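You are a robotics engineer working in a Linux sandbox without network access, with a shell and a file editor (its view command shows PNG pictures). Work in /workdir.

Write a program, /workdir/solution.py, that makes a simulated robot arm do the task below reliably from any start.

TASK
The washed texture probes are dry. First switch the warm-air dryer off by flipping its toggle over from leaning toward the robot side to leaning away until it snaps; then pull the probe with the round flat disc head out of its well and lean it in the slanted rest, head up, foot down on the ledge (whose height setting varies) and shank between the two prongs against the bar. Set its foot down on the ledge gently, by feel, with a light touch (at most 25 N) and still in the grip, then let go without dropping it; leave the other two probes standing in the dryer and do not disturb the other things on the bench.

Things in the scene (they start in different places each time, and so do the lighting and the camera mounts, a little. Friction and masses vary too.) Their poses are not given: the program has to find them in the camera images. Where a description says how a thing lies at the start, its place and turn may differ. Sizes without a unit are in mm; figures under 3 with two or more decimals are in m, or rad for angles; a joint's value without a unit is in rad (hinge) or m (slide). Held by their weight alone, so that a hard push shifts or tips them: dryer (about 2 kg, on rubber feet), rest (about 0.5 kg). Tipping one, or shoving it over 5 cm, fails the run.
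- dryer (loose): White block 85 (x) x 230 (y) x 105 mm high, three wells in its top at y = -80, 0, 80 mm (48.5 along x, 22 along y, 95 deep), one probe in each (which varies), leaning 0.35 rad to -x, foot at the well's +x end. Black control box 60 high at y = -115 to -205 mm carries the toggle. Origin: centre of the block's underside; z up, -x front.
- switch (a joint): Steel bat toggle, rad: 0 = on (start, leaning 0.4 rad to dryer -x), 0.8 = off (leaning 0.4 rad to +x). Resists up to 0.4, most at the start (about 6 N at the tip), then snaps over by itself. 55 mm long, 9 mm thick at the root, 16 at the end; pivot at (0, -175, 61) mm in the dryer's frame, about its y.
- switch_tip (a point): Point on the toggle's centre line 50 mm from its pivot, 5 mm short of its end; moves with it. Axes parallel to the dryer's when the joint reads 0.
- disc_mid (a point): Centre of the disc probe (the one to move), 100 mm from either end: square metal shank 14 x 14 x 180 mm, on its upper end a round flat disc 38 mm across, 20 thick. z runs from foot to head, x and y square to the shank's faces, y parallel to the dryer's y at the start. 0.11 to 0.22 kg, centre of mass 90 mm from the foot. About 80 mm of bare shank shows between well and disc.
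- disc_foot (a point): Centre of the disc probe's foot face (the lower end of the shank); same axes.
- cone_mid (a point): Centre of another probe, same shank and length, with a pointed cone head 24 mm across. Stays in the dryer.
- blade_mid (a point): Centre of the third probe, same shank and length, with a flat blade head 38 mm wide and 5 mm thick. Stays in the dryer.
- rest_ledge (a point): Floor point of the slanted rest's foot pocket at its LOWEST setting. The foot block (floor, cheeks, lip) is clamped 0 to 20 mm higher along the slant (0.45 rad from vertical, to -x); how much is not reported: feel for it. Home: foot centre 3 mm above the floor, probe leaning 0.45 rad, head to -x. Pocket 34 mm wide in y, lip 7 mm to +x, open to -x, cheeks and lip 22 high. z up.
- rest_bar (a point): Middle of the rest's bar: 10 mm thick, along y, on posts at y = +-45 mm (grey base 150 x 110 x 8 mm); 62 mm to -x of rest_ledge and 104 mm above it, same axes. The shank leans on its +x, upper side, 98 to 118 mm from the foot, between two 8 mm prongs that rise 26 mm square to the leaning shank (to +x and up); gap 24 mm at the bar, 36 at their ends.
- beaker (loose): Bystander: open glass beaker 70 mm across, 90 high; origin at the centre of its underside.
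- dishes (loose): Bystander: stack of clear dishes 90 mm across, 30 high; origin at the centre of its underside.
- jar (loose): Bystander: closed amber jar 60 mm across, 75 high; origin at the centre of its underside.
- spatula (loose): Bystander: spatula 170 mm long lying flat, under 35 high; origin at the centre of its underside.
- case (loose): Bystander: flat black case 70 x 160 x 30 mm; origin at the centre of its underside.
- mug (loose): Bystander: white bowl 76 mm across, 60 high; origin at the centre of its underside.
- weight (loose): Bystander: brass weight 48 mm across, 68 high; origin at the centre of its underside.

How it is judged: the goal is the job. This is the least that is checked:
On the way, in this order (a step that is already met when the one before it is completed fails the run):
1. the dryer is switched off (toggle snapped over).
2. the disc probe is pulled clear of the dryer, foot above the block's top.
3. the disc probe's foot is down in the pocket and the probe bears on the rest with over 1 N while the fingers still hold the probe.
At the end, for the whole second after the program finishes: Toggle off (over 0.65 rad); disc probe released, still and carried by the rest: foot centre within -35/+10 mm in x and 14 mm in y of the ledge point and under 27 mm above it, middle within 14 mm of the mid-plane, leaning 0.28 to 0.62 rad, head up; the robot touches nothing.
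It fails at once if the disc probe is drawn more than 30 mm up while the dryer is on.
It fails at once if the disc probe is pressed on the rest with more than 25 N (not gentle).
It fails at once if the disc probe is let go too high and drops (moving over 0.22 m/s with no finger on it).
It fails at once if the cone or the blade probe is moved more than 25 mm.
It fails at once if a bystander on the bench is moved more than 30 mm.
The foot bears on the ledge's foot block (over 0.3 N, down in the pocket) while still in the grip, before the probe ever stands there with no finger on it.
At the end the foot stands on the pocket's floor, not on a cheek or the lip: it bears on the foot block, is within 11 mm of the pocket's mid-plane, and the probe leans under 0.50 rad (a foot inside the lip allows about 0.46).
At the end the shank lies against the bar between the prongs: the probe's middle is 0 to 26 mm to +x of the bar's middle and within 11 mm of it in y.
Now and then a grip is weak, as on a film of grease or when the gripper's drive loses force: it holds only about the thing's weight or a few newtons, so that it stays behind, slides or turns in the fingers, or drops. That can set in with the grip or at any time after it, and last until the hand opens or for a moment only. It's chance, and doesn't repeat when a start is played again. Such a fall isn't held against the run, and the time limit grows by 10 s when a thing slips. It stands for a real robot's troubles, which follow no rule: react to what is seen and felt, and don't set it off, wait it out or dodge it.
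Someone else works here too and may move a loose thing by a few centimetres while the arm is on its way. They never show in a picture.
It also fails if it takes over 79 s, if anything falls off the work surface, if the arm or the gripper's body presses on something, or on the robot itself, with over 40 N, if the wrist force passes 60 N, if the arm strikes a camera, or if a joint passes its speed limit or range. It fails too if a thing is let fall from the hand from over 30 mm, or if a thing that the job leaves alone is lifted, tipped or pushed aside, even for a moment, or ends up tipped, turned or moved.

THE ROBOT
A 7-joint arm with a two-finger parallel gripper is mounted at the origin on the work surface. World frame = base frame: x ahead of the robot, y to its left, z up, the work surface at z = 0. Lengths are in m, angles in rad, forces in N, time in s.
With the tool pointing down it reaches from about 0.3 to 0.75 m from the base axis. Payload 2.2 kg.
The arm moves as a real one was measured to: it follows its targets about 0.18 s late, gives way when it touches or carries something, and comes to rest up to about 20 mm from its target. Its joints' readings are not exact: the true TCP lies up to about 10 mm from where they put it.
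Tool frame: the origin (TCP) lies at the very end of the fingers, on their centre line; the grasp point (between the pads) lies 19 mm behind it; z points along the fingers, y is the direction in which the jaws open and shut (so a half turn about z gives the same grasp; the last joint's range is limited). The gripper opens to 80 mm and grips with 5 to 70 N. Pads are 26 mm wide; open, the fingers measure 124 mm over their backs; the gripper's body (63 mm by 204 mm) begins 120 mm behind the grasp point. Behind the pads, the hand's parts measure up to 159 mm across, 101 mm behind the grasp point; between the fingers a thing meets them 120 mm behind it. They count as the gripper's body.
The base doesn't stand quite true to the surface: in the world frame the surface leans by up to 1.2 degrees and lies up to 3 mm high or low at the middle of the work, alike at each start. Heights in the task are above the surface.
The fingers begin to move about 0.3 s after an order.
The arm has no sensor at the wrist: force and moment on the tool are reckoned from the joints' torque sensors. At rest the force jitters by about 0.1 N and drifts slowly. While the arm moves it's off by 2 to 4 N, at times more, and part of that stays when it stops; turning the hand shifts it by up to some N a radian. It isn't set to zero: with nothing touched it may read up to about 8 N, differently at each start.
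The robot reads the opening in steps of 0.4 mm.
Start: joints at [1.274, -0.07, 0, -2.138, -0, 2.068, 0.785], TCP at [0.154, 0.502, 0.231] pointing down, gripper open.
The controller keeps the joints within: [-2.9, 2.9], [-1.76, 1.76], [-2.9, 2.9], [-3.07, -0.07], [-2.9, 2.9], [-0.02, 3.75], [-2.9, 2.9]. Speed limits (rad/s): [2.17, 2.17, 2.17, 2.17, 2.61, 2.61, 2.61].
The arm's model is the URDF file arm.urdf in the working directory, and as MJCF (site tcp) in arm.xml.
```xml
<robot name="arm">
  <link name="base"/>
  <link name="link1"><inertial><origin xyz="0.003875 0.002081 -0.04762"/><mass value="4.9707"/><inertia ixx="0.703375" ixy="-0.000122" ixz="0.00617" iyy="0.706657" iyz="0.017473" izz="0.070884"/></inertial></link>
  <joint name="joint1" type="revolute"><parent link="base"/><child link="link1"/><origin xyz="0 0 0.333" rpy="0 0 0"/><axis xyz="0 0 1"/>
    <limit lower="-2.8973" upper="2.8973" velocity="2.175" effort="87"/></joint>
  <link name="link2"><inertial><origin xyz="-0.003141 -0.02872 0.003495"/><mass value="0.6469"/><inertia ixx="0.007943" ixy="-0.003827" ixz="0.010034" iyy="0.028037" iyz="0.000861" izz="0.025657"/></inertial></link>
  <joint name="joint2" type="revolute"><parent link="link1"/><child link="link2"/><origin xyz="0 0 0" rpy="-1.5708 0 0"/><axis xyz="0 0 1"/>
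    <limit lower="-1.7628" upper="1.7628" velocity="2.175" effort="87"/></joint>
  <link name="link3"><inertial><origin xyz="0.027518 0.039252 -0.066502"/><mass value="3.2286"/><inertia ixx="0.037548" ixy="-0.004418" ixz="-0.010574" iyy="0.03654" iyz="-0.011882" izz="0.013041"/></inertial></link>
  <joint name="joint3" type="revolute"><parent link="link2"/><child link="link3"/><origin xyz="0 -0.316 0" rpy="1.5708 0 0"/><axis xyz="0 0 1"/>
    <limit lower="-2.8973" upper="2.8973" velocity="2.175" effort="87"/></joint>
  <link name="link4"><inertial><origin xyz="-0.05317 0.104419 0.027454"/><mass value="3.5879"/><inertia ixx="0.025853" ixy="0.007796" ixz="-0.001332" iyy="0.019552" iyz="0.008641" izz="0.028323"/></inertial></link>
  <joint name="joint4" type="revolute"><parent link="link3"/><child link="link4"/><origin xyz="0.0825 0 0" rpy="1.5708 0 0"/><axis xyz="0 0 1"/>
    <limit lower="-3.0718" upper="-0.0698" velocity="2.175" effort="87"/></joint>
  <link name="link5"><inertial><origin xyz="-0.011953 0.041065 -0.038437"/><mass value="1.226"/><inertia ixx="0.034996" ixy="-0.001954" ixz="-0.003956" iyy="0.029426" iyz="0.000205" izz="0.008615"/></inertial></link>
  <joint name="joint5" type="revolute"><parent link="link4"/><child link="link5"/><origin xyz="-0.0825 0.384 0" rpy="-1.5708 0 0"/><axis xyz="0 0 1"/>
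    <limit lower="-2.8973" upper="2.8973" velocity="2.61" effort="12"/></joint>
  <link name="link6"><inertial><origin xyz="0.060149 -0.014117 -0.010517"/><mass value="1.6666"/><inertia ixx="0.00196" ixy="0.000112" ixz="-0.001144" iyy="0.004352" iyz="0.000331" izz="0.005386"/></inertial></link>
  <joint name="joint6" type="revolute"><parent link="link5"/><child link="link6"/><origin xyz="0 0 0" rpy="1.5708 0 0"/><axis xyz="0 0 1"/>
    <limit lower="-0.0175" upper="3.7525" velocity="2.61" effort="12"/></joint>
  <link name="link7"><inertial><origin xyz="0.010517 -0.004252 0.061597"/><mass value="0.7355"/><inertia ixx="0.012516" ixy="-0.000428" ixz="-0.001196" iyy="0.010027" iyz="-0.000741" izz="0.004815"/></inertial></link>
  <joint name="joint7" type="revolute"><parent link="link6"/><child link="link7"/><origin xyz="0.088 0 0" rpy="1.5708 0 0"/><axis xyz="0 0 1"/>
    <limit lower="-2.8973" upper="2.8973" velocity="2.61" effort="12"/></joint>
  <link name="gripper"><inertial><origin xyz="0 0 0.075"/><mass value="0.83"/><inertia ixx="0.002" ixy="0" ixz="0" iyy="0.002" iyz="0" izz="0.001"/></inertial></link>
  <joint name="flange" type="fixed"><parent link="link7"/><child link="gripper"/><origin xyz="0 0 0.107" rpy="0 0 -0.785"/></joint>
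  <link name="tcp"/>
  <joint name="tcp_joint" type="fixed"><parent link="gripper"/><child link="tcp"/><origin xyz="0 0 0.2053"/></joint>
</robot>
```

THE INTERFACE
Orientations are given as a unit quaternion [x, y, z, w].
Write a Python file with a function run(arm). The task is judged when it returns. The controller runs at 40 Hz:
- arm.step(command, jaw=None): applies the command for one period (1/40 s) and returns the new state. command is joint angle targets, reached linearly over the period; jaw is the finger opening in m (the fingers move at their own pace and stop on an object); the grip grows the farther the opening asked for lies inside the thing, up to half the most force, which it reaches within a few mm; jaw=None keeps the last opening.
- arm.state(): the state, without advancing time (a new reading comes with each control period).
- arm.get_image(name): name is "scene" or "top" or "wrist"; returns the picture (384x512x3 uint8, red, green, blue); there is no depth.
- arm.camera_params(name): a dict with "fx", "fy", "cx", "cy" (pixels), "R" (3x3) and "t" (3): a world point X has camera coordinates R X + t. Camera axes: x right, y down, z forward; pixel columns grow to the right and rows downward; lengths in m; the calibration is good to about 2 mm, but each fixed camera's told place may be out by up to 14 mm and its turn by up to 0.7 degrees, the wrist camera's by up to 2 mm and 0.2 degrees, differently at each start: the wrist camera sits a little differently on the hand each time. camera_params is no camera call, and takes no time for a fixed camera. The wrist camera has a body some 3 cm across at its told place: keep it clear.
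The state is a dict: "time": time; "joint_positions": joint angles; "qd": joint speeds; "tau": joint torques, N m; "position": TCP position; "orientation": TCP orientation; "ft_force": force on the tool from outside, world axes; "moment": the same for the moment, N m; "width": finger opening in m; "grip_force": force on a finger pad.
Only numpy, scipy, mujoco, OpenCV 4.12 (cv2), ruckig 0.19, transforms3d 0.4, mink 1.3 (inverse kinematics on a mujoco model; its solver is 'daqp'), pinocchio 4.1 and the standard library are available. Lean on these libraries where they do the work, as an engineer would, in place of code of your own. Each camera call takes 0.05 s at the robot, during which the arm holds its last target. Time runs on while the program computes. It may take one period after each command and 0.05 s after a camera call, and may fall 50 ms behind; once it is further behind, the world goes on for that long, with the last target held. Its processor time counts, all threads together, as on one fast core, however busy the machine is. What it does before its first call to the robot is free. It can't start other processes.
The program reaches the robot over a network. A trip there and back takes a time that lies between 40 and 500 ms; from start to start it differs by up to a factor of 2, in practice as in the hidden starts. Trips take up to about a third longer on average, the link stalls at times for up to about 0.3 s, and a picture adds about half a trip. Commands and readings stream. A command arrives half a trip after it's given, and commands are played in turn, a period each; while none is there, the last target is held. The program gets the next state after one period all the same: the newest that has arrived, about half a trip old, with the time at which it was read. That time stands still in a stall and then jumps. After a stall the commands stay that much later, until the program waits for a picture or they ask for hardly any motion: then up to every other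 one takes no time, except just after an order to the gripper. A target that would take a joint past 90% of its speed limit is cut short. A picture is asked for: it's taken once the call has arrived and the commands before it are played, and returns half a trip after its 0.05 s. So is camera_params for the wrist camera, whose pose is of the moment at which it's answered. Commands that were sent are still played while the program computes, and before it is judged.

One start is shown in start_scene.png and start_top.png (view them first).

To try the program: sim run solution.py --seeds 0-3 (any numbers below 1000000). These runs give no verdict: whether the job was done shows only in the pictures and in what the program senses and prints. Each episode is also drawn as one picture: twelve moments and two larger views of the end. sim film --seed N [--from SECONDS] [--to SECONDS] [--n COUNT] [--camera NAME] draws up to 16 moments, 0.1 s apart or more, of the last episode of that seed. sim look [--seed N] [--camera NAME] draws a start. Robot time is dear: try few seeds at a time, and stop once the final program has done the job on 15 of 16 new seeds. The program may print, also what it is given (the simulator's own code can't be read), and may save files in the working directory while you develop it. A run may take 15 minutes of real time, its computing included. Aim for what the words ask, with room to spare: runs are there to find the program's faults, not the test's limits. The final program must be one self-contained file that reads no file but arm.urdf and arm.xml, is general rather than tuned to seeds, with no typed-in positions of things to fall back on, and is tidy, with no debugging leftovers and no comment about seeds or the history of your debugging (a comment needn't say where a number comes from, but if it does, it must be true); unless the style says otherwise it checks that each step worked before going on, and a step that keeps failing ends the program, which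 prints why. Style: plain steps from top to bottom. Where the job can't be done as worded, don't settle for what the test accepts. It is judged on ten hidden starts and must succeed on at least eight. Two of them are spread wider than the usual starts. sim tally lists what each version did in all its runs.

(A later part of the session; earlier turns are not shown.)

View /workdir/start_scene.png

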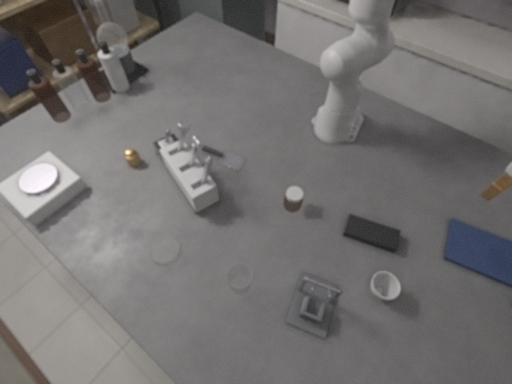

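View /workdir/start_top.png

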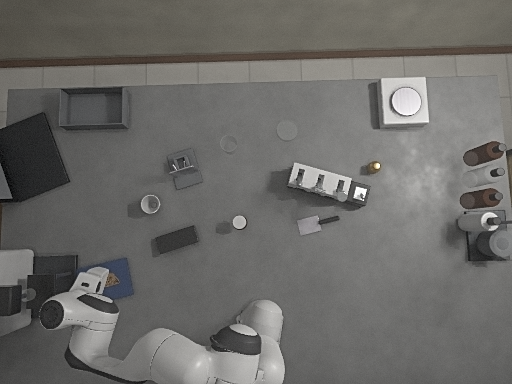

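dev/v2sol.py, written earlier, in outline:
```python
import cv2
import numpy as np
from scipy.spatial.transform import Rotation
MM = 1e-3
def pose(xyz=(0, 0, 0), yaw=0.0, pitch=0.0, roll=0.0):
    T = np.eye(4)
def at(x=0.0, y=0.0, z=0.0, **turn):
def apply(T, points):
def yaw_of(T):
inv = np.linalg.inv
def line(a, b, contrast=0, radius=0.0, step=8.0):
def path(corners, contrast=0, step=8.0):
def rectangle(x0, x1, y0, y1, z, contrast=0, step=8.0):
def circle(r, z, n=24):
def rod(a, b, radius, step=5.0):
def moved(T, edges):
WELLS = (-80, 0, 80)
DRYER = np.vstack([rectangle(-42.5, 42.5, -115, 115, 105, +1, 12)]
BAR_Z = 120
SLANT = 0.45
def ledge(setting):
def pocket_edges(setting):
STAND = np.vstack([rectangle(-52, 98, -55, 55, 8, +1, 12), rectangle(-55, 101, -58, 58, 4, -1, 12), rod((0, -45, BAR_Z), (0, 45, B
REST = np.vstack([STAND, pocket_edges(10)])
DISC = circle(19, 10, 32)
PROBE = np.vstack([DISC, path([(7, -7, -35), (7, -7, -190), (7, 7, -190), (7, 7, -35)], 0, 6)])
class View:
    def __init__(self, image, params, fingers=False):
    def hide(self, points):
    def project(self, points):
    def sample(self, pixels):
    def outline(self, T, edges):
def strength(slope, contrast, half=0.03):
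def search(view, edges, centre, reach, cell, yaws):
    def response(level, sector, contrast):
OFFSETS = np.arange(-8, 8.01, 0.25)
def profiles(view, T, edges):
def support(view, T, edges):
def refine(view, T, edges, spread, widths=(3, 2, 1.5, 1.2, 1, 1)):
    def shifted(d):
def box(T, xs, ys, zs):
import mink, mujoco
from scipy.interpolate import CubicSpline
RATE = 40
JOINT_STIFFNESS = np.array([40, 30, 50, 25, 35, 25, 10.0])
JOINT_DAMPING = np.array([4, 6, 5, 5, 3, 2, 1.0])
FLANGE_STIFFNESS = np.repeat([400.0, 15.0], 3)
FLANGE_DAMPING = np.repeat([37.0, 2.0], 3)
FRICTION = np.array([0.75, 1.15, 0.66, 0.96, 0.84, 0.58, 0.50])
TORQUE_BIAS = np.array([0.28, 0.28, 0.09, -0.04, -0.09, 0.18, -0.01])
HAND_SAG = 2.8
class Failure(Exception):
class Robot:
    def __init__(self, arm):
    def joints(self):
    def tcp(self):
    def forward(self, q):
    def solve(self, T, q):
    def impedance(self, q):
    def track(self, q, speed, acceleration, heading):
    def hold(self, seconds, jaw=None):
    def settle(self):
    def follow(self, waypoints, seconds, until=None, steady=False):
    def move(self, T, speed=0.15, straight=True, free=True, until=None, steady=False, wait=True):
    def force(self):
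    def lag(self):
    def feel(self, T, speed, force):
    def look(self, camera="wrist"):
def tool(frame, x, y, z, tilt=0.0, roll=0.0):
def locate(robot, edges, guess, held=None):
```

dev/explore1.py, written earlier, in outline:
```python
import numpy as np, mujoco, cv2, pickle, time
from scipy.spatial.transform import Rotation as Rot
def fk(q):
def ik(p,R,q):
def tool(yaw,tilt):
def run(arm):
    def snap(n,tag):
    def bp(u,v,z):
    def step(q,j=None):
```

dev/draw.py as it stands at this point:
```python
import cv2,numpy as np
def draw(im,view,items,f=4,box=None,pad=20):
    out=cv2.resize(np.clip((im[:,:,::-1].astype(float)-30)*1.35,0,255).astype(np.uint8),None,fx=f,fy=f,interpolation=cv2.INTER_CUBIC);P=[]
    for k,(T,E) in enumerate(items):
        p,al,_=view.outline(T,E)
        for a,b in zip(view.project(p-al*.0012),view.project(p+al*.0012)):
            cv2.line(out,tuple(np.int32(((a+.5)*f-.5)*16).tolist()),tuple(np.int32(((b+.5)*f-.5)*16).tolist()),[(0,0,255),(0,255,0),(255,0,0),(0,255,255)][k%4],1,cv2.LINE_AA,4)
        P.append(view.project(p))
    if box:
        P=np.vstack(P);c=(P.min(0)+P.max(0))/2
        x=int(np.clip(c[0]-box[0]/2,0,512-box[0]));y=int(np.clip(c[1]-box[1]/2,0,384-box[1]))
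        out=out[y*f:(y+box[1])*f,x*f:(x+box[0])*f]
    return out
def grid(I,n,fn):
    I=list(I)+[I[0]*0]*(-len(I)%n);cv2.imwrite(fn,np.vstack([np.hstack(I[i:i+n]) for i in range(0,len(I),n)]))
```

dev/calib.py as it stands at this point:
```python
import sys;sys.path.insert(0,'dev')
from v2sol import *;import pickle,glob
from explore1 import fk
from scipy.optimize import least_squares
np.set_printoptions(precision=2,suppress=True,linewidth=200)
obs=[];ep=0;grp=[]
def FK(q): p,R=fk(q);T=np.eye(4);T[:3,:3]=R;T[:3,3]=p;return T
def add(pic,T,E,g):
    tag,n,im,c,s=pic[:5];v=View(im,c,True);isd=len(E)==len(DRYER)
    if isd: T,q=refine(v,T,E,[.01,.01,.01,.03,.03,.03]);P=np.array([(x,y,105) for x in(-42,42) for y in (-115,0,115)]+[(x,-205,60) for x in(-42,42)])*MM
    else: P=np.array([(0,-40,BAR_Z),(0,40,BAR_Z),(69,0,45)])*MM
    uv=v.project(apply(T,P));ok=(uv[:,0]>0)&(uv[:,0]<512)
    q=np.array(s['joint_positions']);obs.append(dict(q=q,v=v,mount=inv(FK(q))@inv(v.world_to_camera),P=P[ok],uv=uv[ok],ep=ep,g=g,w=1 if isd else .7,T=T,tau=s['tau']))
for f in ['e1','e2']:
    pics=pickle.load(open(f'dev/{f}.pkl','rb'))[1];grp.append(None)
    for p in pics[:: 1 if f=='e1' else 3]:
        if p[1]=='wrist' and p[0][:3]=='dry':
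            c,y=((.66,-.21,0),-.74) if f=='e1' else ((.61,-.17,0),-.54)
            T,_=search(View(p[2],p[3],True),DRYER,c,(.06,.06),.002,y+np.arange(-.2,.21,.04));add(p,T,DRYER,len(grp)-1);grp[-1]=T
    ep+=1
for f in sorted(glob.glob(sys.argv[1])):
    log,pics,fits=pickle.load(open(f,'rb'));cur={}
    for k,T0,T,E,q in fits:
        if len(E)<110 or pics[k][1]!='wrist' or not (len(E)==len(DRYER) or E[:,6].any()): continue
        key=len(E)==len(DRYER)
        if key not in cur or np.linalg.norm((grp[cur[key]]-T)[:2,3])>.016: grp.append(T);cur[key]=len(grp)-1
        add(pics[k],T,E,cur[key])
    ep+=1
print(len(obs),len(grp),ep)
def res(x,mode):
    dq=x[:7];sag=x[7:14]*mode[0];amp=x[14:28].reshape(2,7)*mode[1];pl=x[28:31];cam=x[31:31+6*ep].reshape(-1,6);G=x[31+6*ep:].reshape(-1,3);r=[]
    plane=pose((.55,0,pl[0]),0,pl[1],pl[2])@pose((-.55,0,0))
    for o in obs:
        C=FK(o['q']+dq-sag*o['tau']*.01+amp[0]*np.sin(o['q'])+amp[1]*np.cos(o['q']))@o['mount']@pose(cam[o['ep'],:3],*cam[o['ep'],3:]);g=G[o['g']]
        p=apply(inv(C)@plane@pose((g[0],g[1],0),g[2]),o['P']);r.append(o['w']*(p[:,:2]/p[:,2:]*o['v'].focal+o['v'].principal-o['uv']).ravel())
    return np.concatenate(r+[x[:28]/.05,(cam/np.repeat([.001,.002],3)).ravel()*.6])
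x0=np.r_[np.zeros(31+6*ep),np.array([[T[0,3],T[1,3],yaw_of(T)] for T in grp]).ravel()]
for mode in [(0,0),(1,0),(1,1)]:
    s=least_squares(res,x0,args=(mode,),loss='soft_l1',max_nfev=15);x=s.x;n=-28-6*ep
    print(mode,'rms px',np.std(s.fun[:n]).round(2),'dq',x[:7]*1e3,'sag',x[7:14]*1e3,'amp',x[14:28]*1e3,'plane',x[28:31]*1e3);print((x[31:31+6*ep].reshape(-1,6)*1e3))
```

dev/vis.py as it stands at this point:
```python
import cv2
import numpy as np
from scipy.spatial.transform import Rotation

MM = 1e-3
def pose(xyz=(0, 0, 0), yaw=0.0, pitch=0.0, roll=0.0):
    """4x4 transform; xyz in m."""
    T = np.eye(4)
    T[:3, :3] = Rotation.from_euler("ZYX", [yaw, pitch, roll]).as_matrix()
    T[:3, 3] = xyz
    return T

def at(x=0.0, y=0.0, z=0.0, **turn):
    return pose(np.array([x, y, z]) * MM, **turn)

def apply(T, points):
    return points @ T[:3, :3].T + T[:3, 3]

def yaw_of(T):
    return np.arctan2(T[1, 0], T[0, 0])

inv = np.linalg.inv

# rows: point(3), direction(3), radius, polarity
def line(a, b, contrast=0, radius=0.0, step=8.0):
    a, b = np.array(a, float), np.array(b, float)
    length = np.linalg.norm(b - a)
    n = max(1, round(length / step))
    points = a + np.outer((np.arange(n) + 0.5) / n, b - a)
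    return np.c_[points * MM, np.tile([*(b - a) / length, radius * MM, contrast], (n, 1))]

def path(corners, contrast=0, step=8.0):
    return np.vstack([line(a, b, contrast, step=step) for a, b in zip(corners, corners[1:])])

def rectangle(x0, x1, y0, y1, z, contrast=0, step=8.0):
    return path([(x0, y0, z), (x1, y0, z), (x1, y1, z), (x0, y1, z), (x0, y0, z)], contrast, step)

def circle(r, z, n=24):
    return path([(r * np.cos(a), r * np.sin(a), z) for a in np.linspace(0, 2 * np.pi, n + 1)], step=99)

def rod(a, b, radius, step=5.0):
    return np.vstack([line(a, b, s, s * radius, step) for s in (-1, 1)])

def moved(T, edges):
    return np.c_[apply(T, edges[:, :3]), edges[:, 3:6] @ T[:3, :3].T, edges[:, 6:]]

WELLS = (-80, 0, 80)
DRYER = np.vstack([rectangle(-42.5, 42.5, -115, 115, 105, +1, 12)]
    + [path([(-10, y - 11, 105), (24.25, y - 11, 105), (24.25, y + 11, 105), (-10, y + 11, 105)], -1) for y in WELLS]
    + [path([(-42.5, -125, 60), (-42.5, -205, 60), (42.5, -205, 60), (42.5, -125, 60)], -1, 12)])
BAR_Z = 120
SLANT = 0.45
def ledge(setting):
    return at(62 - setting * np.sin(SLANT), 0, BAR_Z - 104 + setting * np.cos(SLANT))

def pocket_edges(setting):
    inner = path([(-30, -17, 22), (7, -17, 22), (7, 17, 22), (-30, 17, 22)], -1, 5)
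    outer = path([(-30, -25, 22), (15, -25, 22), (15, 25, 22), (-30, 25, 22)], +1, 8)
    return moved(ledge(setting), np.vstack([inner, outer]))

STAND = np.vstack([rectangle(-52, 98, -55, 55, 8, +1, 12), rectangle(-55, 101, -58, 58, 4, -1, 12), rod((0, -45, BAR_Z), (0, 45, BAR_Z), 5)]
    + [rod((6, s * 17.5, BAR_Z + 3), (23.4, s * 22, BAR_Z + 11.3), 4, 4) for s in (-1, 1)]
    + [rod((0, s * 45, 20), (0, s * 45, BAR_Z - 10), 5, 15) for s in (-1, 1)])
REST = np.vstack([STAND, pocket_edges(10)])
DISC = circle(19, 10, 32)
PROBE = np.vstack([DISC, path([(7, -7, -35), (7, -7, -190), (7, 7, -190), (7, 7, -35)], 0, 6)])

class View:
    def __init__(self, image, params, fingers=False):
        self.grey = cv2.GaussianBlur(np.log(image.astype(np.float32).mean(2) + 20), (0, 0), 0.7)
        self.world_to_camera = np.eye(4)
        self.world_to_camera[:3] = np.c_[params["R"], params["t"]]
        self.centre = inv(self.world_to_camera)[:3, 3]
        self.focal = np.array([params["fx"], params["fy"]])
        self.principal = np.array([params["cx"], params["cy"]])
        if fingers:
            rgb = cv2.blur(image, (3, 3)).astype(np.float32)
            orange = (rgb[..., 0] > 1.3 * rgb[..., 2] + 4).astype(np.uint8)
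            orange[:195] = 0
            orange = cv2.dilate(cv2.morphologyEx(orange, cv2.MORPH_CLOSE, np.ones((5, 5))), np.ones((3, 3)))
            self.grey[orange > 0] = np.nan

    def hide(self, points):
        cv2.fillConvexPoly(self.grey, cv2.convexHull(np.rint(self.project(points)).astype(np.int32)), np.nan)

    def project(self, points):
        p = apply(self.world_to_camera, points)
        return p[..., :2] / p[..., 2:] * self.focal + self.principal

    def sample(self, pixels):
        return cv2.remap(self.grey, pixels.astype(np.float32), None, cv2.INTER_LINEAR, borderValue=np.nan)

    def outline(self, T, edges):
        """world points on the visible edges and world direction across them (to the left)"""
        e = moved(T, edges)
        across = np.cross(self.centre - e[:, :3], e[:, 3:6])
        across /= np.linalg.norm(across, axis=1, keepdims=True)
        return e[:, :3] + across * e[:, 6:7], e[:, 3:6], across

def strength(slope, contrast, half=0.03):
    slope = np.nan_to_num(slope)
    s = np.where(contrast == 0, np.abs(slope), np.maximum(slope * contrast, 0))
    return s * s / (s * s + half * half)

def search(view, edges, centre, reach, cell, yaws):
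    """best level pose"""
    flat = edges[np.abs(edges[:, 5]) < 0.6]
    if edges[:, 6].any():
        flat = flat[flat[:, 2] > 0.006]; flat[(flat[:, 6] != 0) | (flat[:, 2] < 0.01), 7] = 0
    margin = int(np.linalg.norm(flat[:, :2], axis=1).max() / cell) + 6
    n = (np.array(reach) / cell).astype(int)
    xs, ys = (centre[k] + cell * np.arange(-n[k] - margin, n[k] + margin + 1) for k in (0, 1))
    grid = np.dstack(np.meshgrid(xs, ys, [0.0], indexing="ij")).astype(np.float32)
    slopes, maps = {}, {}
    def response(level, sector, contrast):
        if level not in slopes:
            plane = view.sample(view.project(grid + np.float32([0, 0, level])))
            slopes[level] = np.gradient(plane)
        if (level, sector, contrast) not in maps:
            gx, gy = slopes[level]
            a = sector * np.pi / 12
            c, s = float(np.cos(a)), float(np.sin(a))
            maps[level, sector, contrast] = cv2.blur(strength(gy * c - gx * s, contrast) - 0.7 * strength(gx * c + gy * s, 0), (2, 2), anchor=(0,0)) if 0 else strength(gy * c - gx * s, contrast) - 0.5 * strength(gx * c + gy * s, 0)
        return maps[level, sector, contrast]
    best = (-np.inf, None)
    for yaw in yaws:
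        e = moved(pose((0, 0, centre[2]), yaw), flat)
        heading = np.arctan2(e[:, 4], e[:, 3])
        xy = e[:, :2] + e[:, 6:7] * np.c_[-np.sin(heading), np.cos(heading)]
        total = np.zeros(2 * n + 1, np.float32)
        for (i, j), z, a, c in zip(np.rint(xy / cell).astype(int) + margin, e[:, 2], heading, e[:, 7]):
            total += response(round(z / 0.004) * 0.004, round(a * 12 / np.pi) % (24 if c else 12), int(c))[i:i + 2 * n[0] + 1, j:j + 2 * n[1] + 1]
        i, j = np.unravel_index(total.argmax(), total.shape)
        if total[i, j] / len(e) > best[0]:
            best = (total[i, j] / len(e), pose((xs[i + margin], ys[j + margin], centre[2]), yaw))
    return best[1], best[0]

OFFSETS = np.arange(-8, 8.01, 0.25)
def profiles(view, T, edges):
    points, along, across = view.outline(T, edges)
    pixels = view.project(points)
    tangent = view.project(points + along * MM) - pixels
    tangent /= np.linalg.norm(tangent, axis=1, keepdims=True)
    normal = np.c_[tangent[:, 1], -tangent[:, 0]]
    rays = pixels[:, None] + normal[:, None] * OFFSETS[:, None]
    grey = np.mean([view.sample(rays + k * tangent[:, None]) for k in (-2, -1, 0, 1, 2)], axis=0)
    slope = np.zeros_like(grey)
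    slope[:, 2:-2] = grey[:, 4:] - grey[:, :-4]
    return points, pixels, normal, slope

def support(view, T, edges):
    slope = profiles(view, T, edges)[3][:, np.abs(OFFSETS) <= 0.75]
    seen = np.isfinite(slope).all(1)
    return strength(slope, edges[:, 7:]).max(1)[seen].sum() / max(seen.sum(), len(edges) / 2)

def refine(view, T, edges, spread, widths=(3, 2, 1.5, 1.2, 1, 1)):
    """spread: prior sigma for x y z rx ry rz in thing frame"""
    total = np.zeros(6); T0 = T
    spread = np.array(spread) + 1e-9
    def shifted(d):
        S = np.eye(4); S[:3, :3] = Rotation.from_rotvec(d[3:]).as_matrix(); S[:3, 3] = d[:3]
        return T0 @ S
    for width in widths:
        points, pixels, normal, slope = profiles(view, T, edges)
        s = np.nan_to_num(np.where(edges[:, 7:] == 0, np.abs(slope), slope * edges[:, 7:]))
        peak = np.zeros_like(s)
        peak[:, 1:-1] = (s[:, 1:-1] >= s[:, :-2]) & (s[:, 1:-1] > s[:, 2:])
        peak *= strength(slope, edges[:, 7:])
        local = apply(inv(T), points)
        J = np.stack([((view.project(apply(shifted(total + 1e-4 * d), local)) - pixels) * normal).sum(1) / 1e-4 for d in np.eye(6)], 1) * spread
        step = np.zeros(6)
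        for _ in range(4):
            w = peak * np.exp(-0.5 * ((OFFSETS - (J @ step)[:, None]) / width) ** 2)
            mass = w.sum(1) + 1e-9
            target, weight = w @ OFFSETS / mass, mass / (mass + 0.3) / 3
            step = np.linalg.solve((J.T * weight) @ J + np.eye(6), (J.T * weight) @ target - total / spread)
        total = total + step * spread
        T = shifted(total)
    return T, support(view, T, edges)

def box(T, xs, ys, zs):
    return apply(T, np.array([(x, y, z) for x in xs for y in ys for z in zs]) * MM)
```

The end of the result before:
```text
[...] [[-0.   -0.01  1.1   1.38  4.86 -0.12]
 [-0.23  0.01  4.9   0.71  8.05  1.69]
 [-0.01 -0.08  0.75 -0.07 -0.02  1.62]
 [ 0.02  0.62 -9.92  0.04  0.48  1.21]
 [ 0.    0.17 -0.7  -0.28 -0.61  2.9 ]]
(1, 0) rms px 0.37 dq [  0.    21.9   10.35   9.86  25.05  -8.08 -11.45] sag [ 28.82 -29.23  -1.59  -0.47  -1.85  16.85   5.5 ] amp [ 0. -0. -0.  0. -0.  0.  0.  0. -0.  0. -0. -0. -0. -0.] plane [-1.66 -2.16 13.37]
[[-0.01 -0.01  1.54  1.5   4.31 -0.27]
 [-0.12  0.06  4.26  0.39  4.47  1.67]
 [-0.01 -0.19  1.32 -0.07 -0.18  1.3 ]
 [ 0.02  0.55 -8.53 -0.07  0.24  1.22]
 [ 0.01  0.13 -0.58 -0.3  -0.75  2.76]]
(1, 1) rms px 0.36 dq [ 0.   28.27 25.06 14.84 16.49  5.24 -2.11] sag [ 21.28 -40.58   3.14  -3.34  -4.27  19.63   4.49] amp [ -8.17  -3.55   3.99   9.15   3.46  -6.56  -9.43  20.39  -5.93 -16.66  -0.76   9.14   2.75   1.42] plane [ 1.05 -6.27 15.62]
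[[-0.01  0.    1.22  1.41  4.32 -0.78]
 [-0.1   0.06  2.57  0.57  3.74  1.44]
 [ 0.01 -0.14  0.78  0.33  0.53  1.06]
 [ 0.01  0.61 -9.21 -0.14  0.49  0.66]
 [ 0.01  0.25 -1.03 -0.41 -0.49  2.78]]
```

```bash
cd /workdir; sed -i 's/or not (len(E)==len(DRYER) or E\[:,6\].any())/or not (len(E)==len(DRYER) or (len(sys.argv)>2 and E[:,6].any()))/; s/for mode in \[(0,0),(1,0),(1,1)\]/for mode in [(0,0)]/' dev/calib.py; sed -i 's/len(E)<110/len(E)<60/' dev/calib.py; echo "np.save('dev/cal.npy',x)" >> dev/calib.py; python3 dev/calib.py 'dev/runs/[ab]_*.pkl'
```

```text
51 6 6
(0, 0) rms px 0.31 dq [ -0.     5.04   5.48   2.6   26.04  -6.94 -12.06] sag [ 0. -0. -0.  0.  0. -0.  0.] amp [-0.  0.  0. -0.  0.  0. -0.  0. -0.  0. -0. -0.  0. -0.] plane [ 3.34 -7.06 32.83]
[[-0.01 -0.15  1.68 -1.47  1.26 -1.18]
 [-0.03 -3.53  2.79 -0.73 -0.05  0.69]
 [ 0.03  0.05 -0.1  -3.13 -0.54  1.29]
 [-0.47 -0.22  2.59 -0.66 -1.08  2.93]
 [-0.09 -0.02 -3.66  1.1  -1.54  0.43]
 [-1.41  0.11 -1.77 -0.3  -1.46  3.05]]
```

```bash
cd /workdir; cat > dev/bundle.py <<'EOF'
import os;os.environ['OMP_NUM_THREADS']='1';os.environ['OPENBLAS_NUM_THREADS']='1'
import sys;sys.path.insert(0,'dev')
from v2sol import *;import pickle,glob,copy
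from explore1 import fk
from multiprocessing import Pool
np.set_printoptions(precision=2,suppress=True,linewidth=200)
def FK(q): p,R=fk(q);T=np.eye(4);T[:3,:3]=R;T[:3,3]=p;return T
names='barz barr bx iw il ow ol py0 py1 pr postr posty cw lt iwid lipx dl dw'.split()
d0=np.array([120,5,23,55,75,58,78,17.5,22,4,5,45,25,15,17,7,115,42.5])
def lin(a,b,c,n,r=0):
    a,b=np.array(a,float),np.array(b,float);return line(a,b,c,r,np.linalg.norm(b-a)/n)
def pth(C,c,n): return np.vstack([lin(a,b,c,k) for a,b,k in zip(C,C[1:],n)])
def rect(x0,x1,y0,y1,z,c,n): return pth([(x0,y0,z),(x1,y0,z),(x1,y1,z),(x0,y1,z),(x0,y0,z)],c,n*2)
def rd(a,b,r,n): return np.vstack([lin(a,b,s,n,s*r) for s in(-1,1)])
def restm(d,h):
    z,br,bx,iw,il,ow,ol,p0,p1,pr,por,poy,cw,lt,wi,lx=d[:16]
    pk=np.vstack([pth([(-30,-wi,22),(lx,-wi,22),(lx,wi,22),(-30,wi,22)],-1,[7]*3),pth([(-30,-cw,22),(lt,-cw,22),(lt,cw,22),(-30,cw,22)],1,[6]*3)])
    return np.vstack([rect(bx-il,bx+il,-iw,iw,8,1,[12,9]),rect(bx-ol,bx+ol,-ow,ow,4,-1,[12,9]),rd((0,-45,z),(0,45,z),br,18)]+[rd((6,s*p0,z+3),(23.4,s*p1,z+11.3),pr,5) for s in(-1,1)]+[rd((0,s*poy,20),(0,s*poy,z-10),por,6) for s in(-1,1)]+[moved(at(62-h*np.sin(.45),0,z-104+h*np.cos(.45)),pk)])
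def drym(d): return np.vstack([rect(-d[17],d[17],-d[16],d[16],105,1,[7,19]),DRYER[52:]])
obs=[];ep=0;grp=[]
x0=np.r_[np.array([0,9,9,7,26,-8,-13])*1e-3,-.001,-.003,.0144]
def cam(o,x,ce=np.zeros(6)): return inv(pose((.55,0,x[7]),0,x[8],x[9])@pose((-.55,0,0)))@FK(o['q']+x[:7])@o['mount']@pose(ce[:3],*ce[3:])
def setcam(o,C): o['v'].world_to_camera=inv(C);o['v'].centre=C[:3,3]
def add(pic,T,isd,cur,held=None):
    tag,n,im,c,s=pic[:5];v=View(im,c,True);q=np.array(s['joint_positions']);o=dict(q=q,v=v,mount=inv(FK(q))@inv(v.world_to_camera),ep=ep,isd=isd,im=im)
    if held is not None: v.hide(box(held,(-8,8),(-9,9),(-192,0)));v.hide(apply(held,np.vstack([circle(21,z)[:,:3] for z in(-11,11)])))
    setcam(o,cam(o,x0));E=DRYER if isd else REST
    T,_=search(v,E,(T[0,3],T[1,3],0),(.03,.03),.002,yaw_of(T)+np.arange(-.12,.13,.03));T,_=refine(v,T,E,[.01,.01,.002,.002,.002,.03])
    if isd not in cur or np.linalg.norm(np.array(grp[cur[isd]][:2])-T[:2,3])>.008: grp.append([T[0,3],T[1,3],yaw_of(T),10.]);cur[isd]=len(grp)-1
    o['g']=cur[isd];o['T']=T;obs.append(o)
for f in ['e1','e2']:
    pics=pickle.load(open(f'dev/{f}.pkl','rb'))[1];cur={}
    for p in pics[:: 1 if f=='e1' else 5]:
        if p[1]=='wrist' and p[0][:3]=='dry': add(p,pose((.655,-.225,0),-.76) if f=='e1' else pose((.61,-.17,0),-.54),True,cur)
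        if f=='e1' and p[0][:4]=='rest': add(p,pose((.533,.16,0),-.08),False,cur)
    ep+=1
for f in sorted(glob.glob(sys.argv[1])):
    log,pics,fits=pickle.load(open(f,'rb'));cur={}
    for k,T0,T,E,q in fits:
        isd=len(E)==len(DRYER)
        if pics[k][1]!='wrist' or not (isd or (E[:,6].any() and len(E)>150)) or ('a_2' in f and not isd and k>18): continue
        H=[x[2] for x in fits if x[0]==k and len(x[3])==len(PROBE)]
        add(pics[k],T,isd,cur,H[0] if H else None)
    ep+=1
print(len(obs),len(grp),ep)
x=np.r_[x0,d0,np.zeros(6*ep),np.ravel(grp)];a=10+len(d0);b=a+6*ep
sig=np.r_[[1e-5]+[.03]*6,.003,.015,.015,[5]*16,1,1,np.tile([.001]*3+[.0015]*3,ep),np.tile([.05,.05,.2,10],len(grp))];xp=x.copy();xp[:10]=0
def state(x):
    G=x[b:].reshape(-1,4);Dm=drym(x[10:a]);Ms={}
    for o in obs:
        g=G[o['g']];setcam(o,cam(o,x,x[a+6*o['ep']:][:6]))
        if o['g'] not in Ms: Ms[o['g']]=Dm if o['isd'] else restm(x[10:a],g[3])
        yield o,pose((g[0],g[1],0),g[2]),Ms[o['g']]
def pix(x): return np.vstack([o['v'].project(o['v'].outline(T,E)[0]) for o,T,E in state(x)])
for it,width in enumerate([2.5,2,1.5,1.2,1,1,.8,.8]):
    PK=[];N=[]
    for o,T,E in state(x):
        _,_,n,slope=profiles(o['v'],T,E);s=np.nan_to_num(np.where(E[:,7:]==0,abs(slope),slope*E[:,7:]));pk=np.zeros_like(s);pk[:,1:-1]=(s[:,1:-1]>=s[:,:-2])&(s[:,1:-1]>s[:,2:]);PK.append(pk*strength(slope,E[:,7:]));N.append(n)
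    PK=np.vstack(PK);N=np.vstack(N);p0=pix(x)
    with Pool(4) as P: J=np.stack([((p-p0)*N).sum(1)/1e-3 for p in P.map(pix,[x+1e-3*np.diag(sig)[i] for i in range(len(x))])],1)
    st=np.zeros(len(x))
    for _ in range(6):
        w=PK*np.exp(-.5*((OFFSETS-(J@st)[:,None])/width)**2);m=w.sum(1)+1e-9;tg=w@OFFSETS/m;wt=m/(m+.3)/6
        H=(J.T*wt)@J+np.eye(len(x));st=np.linalg.solve(H,(J.T*wt)@tg-(x-xp)/sig)
    x=x+st*sig;print(it,np.sqrt((wt*(tg-J@st)**2).sum()/wt.sum()).round(2),x[:10]*1e3)
print('sd',(np.sqrt(np.diag(inv(H)))*sig)[:10]*1e3);print(dict(zip(names,x[10:a].round(1).tolist())));print(x[a:b].reshape(-1,6)*1e3);print(x[b:].reshape(-1,4)*[1e3,1e3,1,1])
from draw import *
I=[draw(o['im'],o['v'],[(T,E)],4,(120,140)) for o,T,E in state(x) if not o['isd']];grid(I[::max(1,len(I)//16)][:16],4,'dev/a.png')
EOF
time python3 dev/bundle.py 'dev/runs/[ab]_*.pkl'
```

View /workdir/dev/a.png

```text
79 10 6
0 0.97 [  0.     1.41   3.27   2.29  26.14  -6.12 -13.05   1.42 -14.3   21.9 ]
1 0.88 [  0.    -1.61   4.26   1.07  26.55  -5.7  -13.38   2.48 -16.23  20.33]
2 0.78 [  0.    -1.71   4.22   1.37  26.66  -5.81 -13.07   2.87 -15.26  20.53]
3 0.65 [  0.    -1.28   4.19   1.2   26.61  -5.6  -12.85   2.87 -12.72  20.78]
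4 0.6 [  0.    -0.99   4.01   1.34  26.62  -5.69 -12.61   2.9  -11.86  20.9 ]
5 0.6 [  0.    -0.99   4.03   1.31  26.63  -5.7  -12.68   2.89 -12.    20.98]
6 0.54 [  0.    -0.41   4.07   1.38  26.57  -5.71 -12.37   2.74 -10.52  20.56]
7 0.54 [  0.    -0.51   4.08   1.32  26.56  -5.67 -12.33   2.76 -10.7   20.58]
sd [0.01 2.25 1.43 1.67 0.54 1.03 1.32 1.12 2.5  1.29]
{'barz': 114.3, 'barr': 5.4, 'bx': 21.6, 'iw': 53.6, 'il': 73.5, 'ow': 58.9, 'ol': 79.2, 'py0': 14.7, 'py1': 18.9, 'pr': 1.4, 'postr': 4.5, 'posty': 44.9, 'cw': 26.9, 'lt': 13.7, 'iwid': 16.5, 'lipx': 5.3, 'dl': 116.0, 'dw': 43.1}
[[-0.58 -1.71  0.43  0.17 -0.28  1.01]
 [ 0.01 -0.05  0.03 -0.04  0.46  0.14]
 [ 0.1  -0.21 -0.12 -0.61  0.33  0.6 ]
 [ 0.39 -0.21  1.47  0.68  0.71  0.49]
 [-0.04  0.18 -1.26  0.34 -0.03 -0.3 ]
 [-0.12 -0.02 -0.32 -0.19  0.07  0.39]]
[[ 529.98  169.73   -0.08   13.15]
 [ 658.46 -214.62   -0.75   10.  ]
 [ 612.75 -164.77   -0.55   10.  ]
 [ 613.22 -164.19   -0.54   10.  ]
 [ 479.79  387.44   -0.1     5.49]
 [ 453.12 -222.02   -0.02   10.  ]
 [ 546.45  294.09    0.32    5.14]
 [ 700.57  -16.1    -0.21   10.  ]
 [ 482.98  306.05    0.23   15.45]
 [ 625.24  -37.88   -0.14   10.  ]]

real	0m15.874s
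user	0m30.209s
sys	0m1.468s
```

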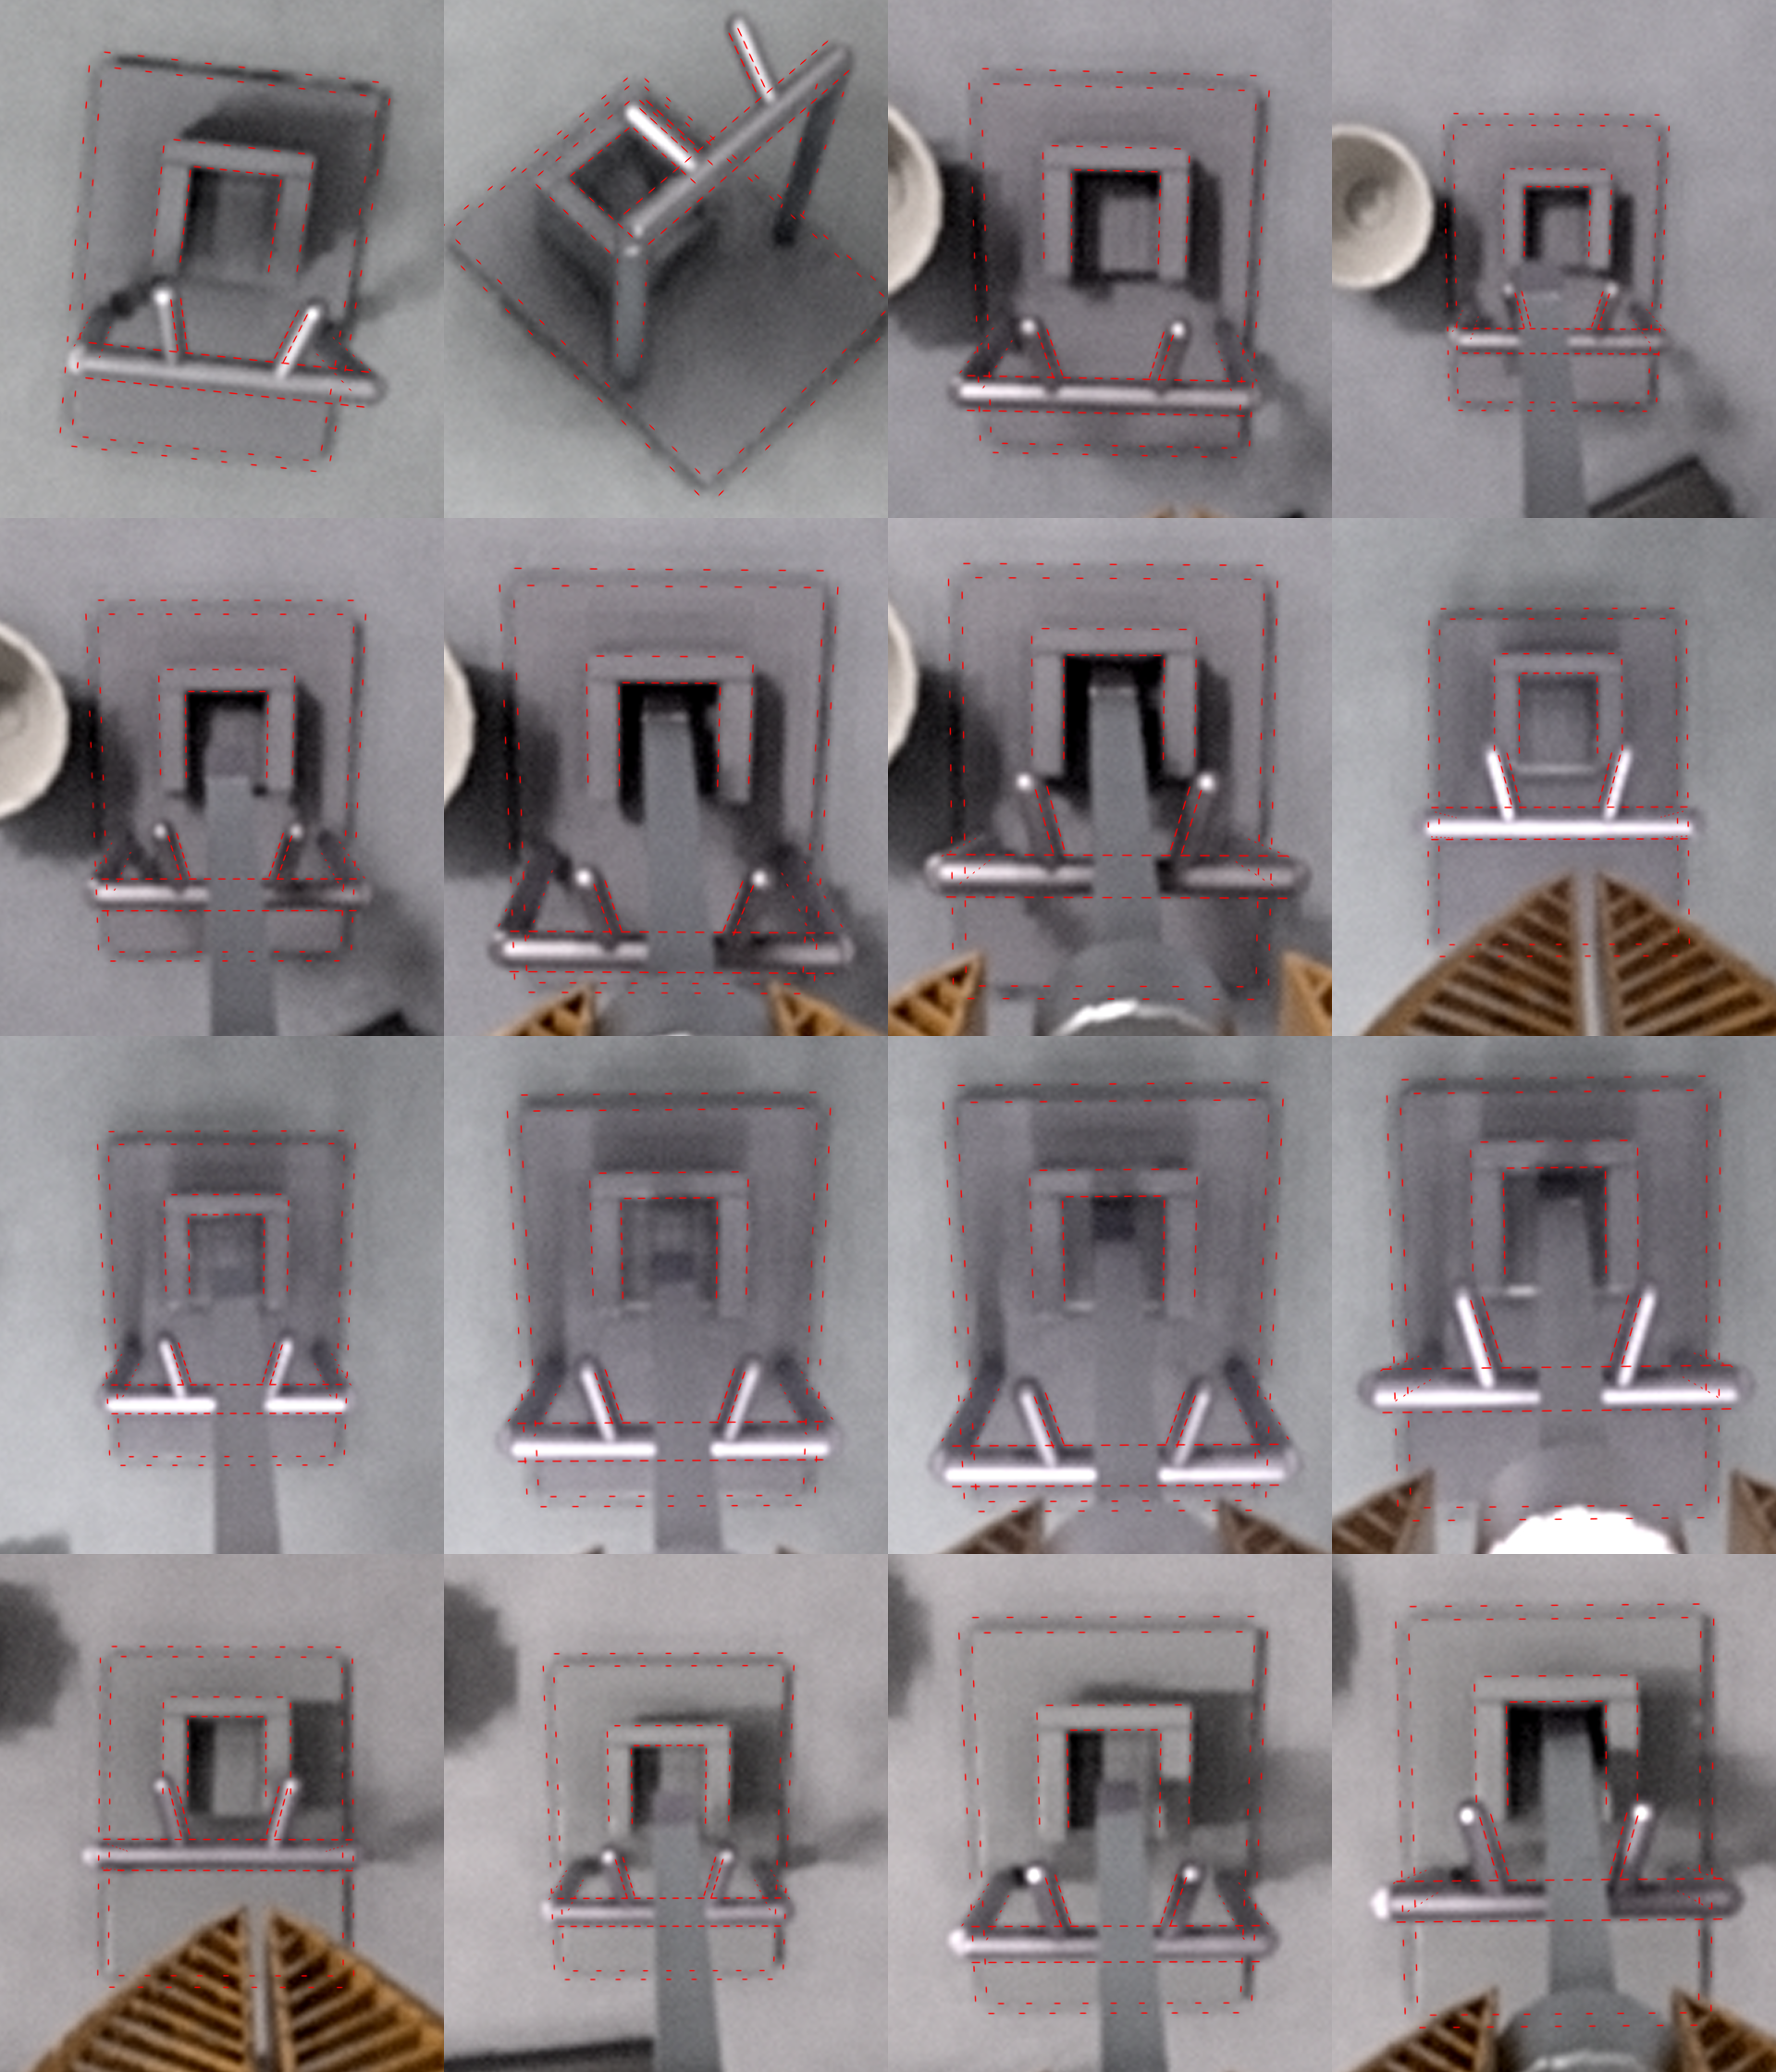

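```bash
cd /workdir; python3 - <<'EOF'
v=open('dev/vis.py').read()
v=v.replace("cv2.GaussianBlur(np.log(image.astype(np.float32).mean(2) + 20), (0, 0), 0.7)","cv2.GaussianBlur(image.astype(np.float32).mean(2) / np.float32(np.median(image[::4, ::4]) + 20), (0, 0), 0.7)")
open('dev/vis.py','w').write(v)
s=open('dev/bundle.py').read()
s=s.replace("d0=np.array([120,5,23,55,75,58,78,17.5,22,4,5,45,25,15,17,7,115,42.5])","d0=np.array([115,5,22,54,74,58,78,17.5,22,4,5,45,26,15,17,7,115,42.5])")
s=s.replace("[5]*16,1,1","[5,1,3,3,3,3,3,.3,.3,.1,.3,.3,2,2,.5,.05],.3,.3")
s+='''
print('touch')
for f,k in [('b_3',-5),('b_4',-5),('b_5',-5),('b_3',-4),('b_4',-4),('b_5',-4)]:
    log,pics,fits=pickle.load(open(f'dev/runs/{f}.pkl','rb'));q=np.array(pics[k][4]['joint_positions'])
    o=[o for o in obs if np.allclose(o['q'],q)][0];g=x[b:].reshape(-1,4)[o['g']]
    C=cam(o,x,x[a+6*o['ep']:][:6]);setcam(o,C);v=View(pics[k][2],pics[k][3],True);v.world_to_camera=inv(C);v.centre=C[:3,3]
    tcp=cam(o,x)@inv(o['mount']);P,sc=refine(v,tcp@inv(grasp(np.eye(4))),PROBE,[.001,.001,.001,.003,.005,0])
    R=pose((g[0],g[1],0),g[2]);F=inv(R)@P@at(-7,0,-190);print(f,k,F[:3,3]*1e3,'h',g[3].round(1),'floor0',(F[2,3]*1e3-g[3]*.9).round(1),'gap',-(inv(F)@at(0,0,x[10]))[0,3]*1e3-5,(inv(tcp)@P)[:3,3]*1e3)
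'''
open('dev/bundle.py','w').write(s)
EOF
cat dev/vis.py dev/robot.py dev/task.py > dev/v2sol.py;python3 dev/bundle.py 'dev/runs/[ab]_*.pkl'
```

```text
79 10 6
0 0.94 [  0.     0.57   3.75   0.97  26.21  -5.88 -13.37   1.24 -17.98  20.78]
1 0.86 [  0.    -1.3    5.15   1.63  26.49  -6.63 -13.54   2.31 -21.86  20.08]
2 0.76 [  0.    -1.91   5.21   1.43  26.42  -6.62 -13.46   3.07 -18.43  21.05]
3 0.69 [  0.    -1.88   4.52   0.31  26.3   -6.02 -13.24   3.1  -13.55  21.85]
4 0.62 [  0.    -1.17   4.33  -0.02  26.21  -5.65 -12.87   3.17  -9.05  23.29]
5 0.61 [  0.    -1.06   4.29   0.08  26.14  -5.58 -12.56   3.22  -7.84  23.48]
6 0.56 [  0.    -0.51   4.41   0.24  26.11  -5.52 -12.15   3.16  -5.85  23.51]
7 0.56 [  0.    -0.35   4.35   0.23  26.1   -5.47 -12.12   3.07  -5.72  23.46]
sd [0.01 2.31 1.45 1.71 0.55 1.04 1.33 1.12 2.63 1.36]
{'barz': 108.8, 'barr': 2.1, 'bx': 20.1, 'iw': 53.4, 'il': 73.3, 'ow': 58.8, 'ol': 79.1, 'py0': 17.7, 'py1': 22.1, 'pr': 4.0, 'postr': 4.7, 'posty': 44.6, 'cw': 27.0, 'lt': 14.9, 'iwid': 16.9, 'lipx': 7.0, 'dl': 115.6, 'dw': 42.8}
[[-0.78 -1.12  0.72  0.25 -0.04  0.79]
 [ 0.01 -0.04  0.3  -0.03  0.3   0.05]
 [ 0.06 -0.17 -0.07 -0.56  0.37  0.49]
 [ 0.2  -0.3   1.09  0.59  0.51  0.54]
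 [-0.06  0.07 -1.1   0.31 -0.38 -0.78]
 [-0.09  0.05 -0.62 -0.32 -0.22  0.87]]
[[ 530.11  169.63   -0.09   19.43]
 [ 657.04 -213.59   -0.75   10.  ]
 [ 611.92 -164.08   -0.54   10.  ]
 [ 612.23 -163.64   -0.54   10.  ]
 [ 474.88  388.13   -0.11   -1.57]
 [ 452.52 -221.2    -0.02   10.  ]
 [ 546.74  294.54    0.32   11.18]
 [ 699.46  -15.7    -0.21   10.  ]
 [ 484.47  306.38    0.23   23.11]
 [ 624.41  -37.43   -0.14   10.  ]]
touch
b_3 -5 [56.39  0.86 15.65] h -1.6 floor0 17.1 gap 23.78207334432026 [  0.55  -0.39 -21.54]
b_4 -5 [47.61 -0.67 13.19] h 11.2 floor0 3.1 gap 13.746967166069712 [ -0.94  -0.56 -22.26]
b_5 -5 [43.88 -0.79 24.87] h 23.1 floor0 4.1 gap 14.141039403084736 [  0.11  -0.22 -21.82]
b_3 -4 [61.78 -0.12 17.07] h -1.6 floor0 18.5 gap 7.482058525864211 [  0.76  -0.46 -21.57]
b_4 -4 [59.26 -2.2  15.29] h 11.2 floor0 5.2 gap 2.431067589831322 [ -0.56  -0.63 -22.13]
b_5 -4 [50.   -3.58 27.01] h 23.1 floor0 6.2 gap 1.4087623504548512 [ -0.04  -0.38 -21.92]
```

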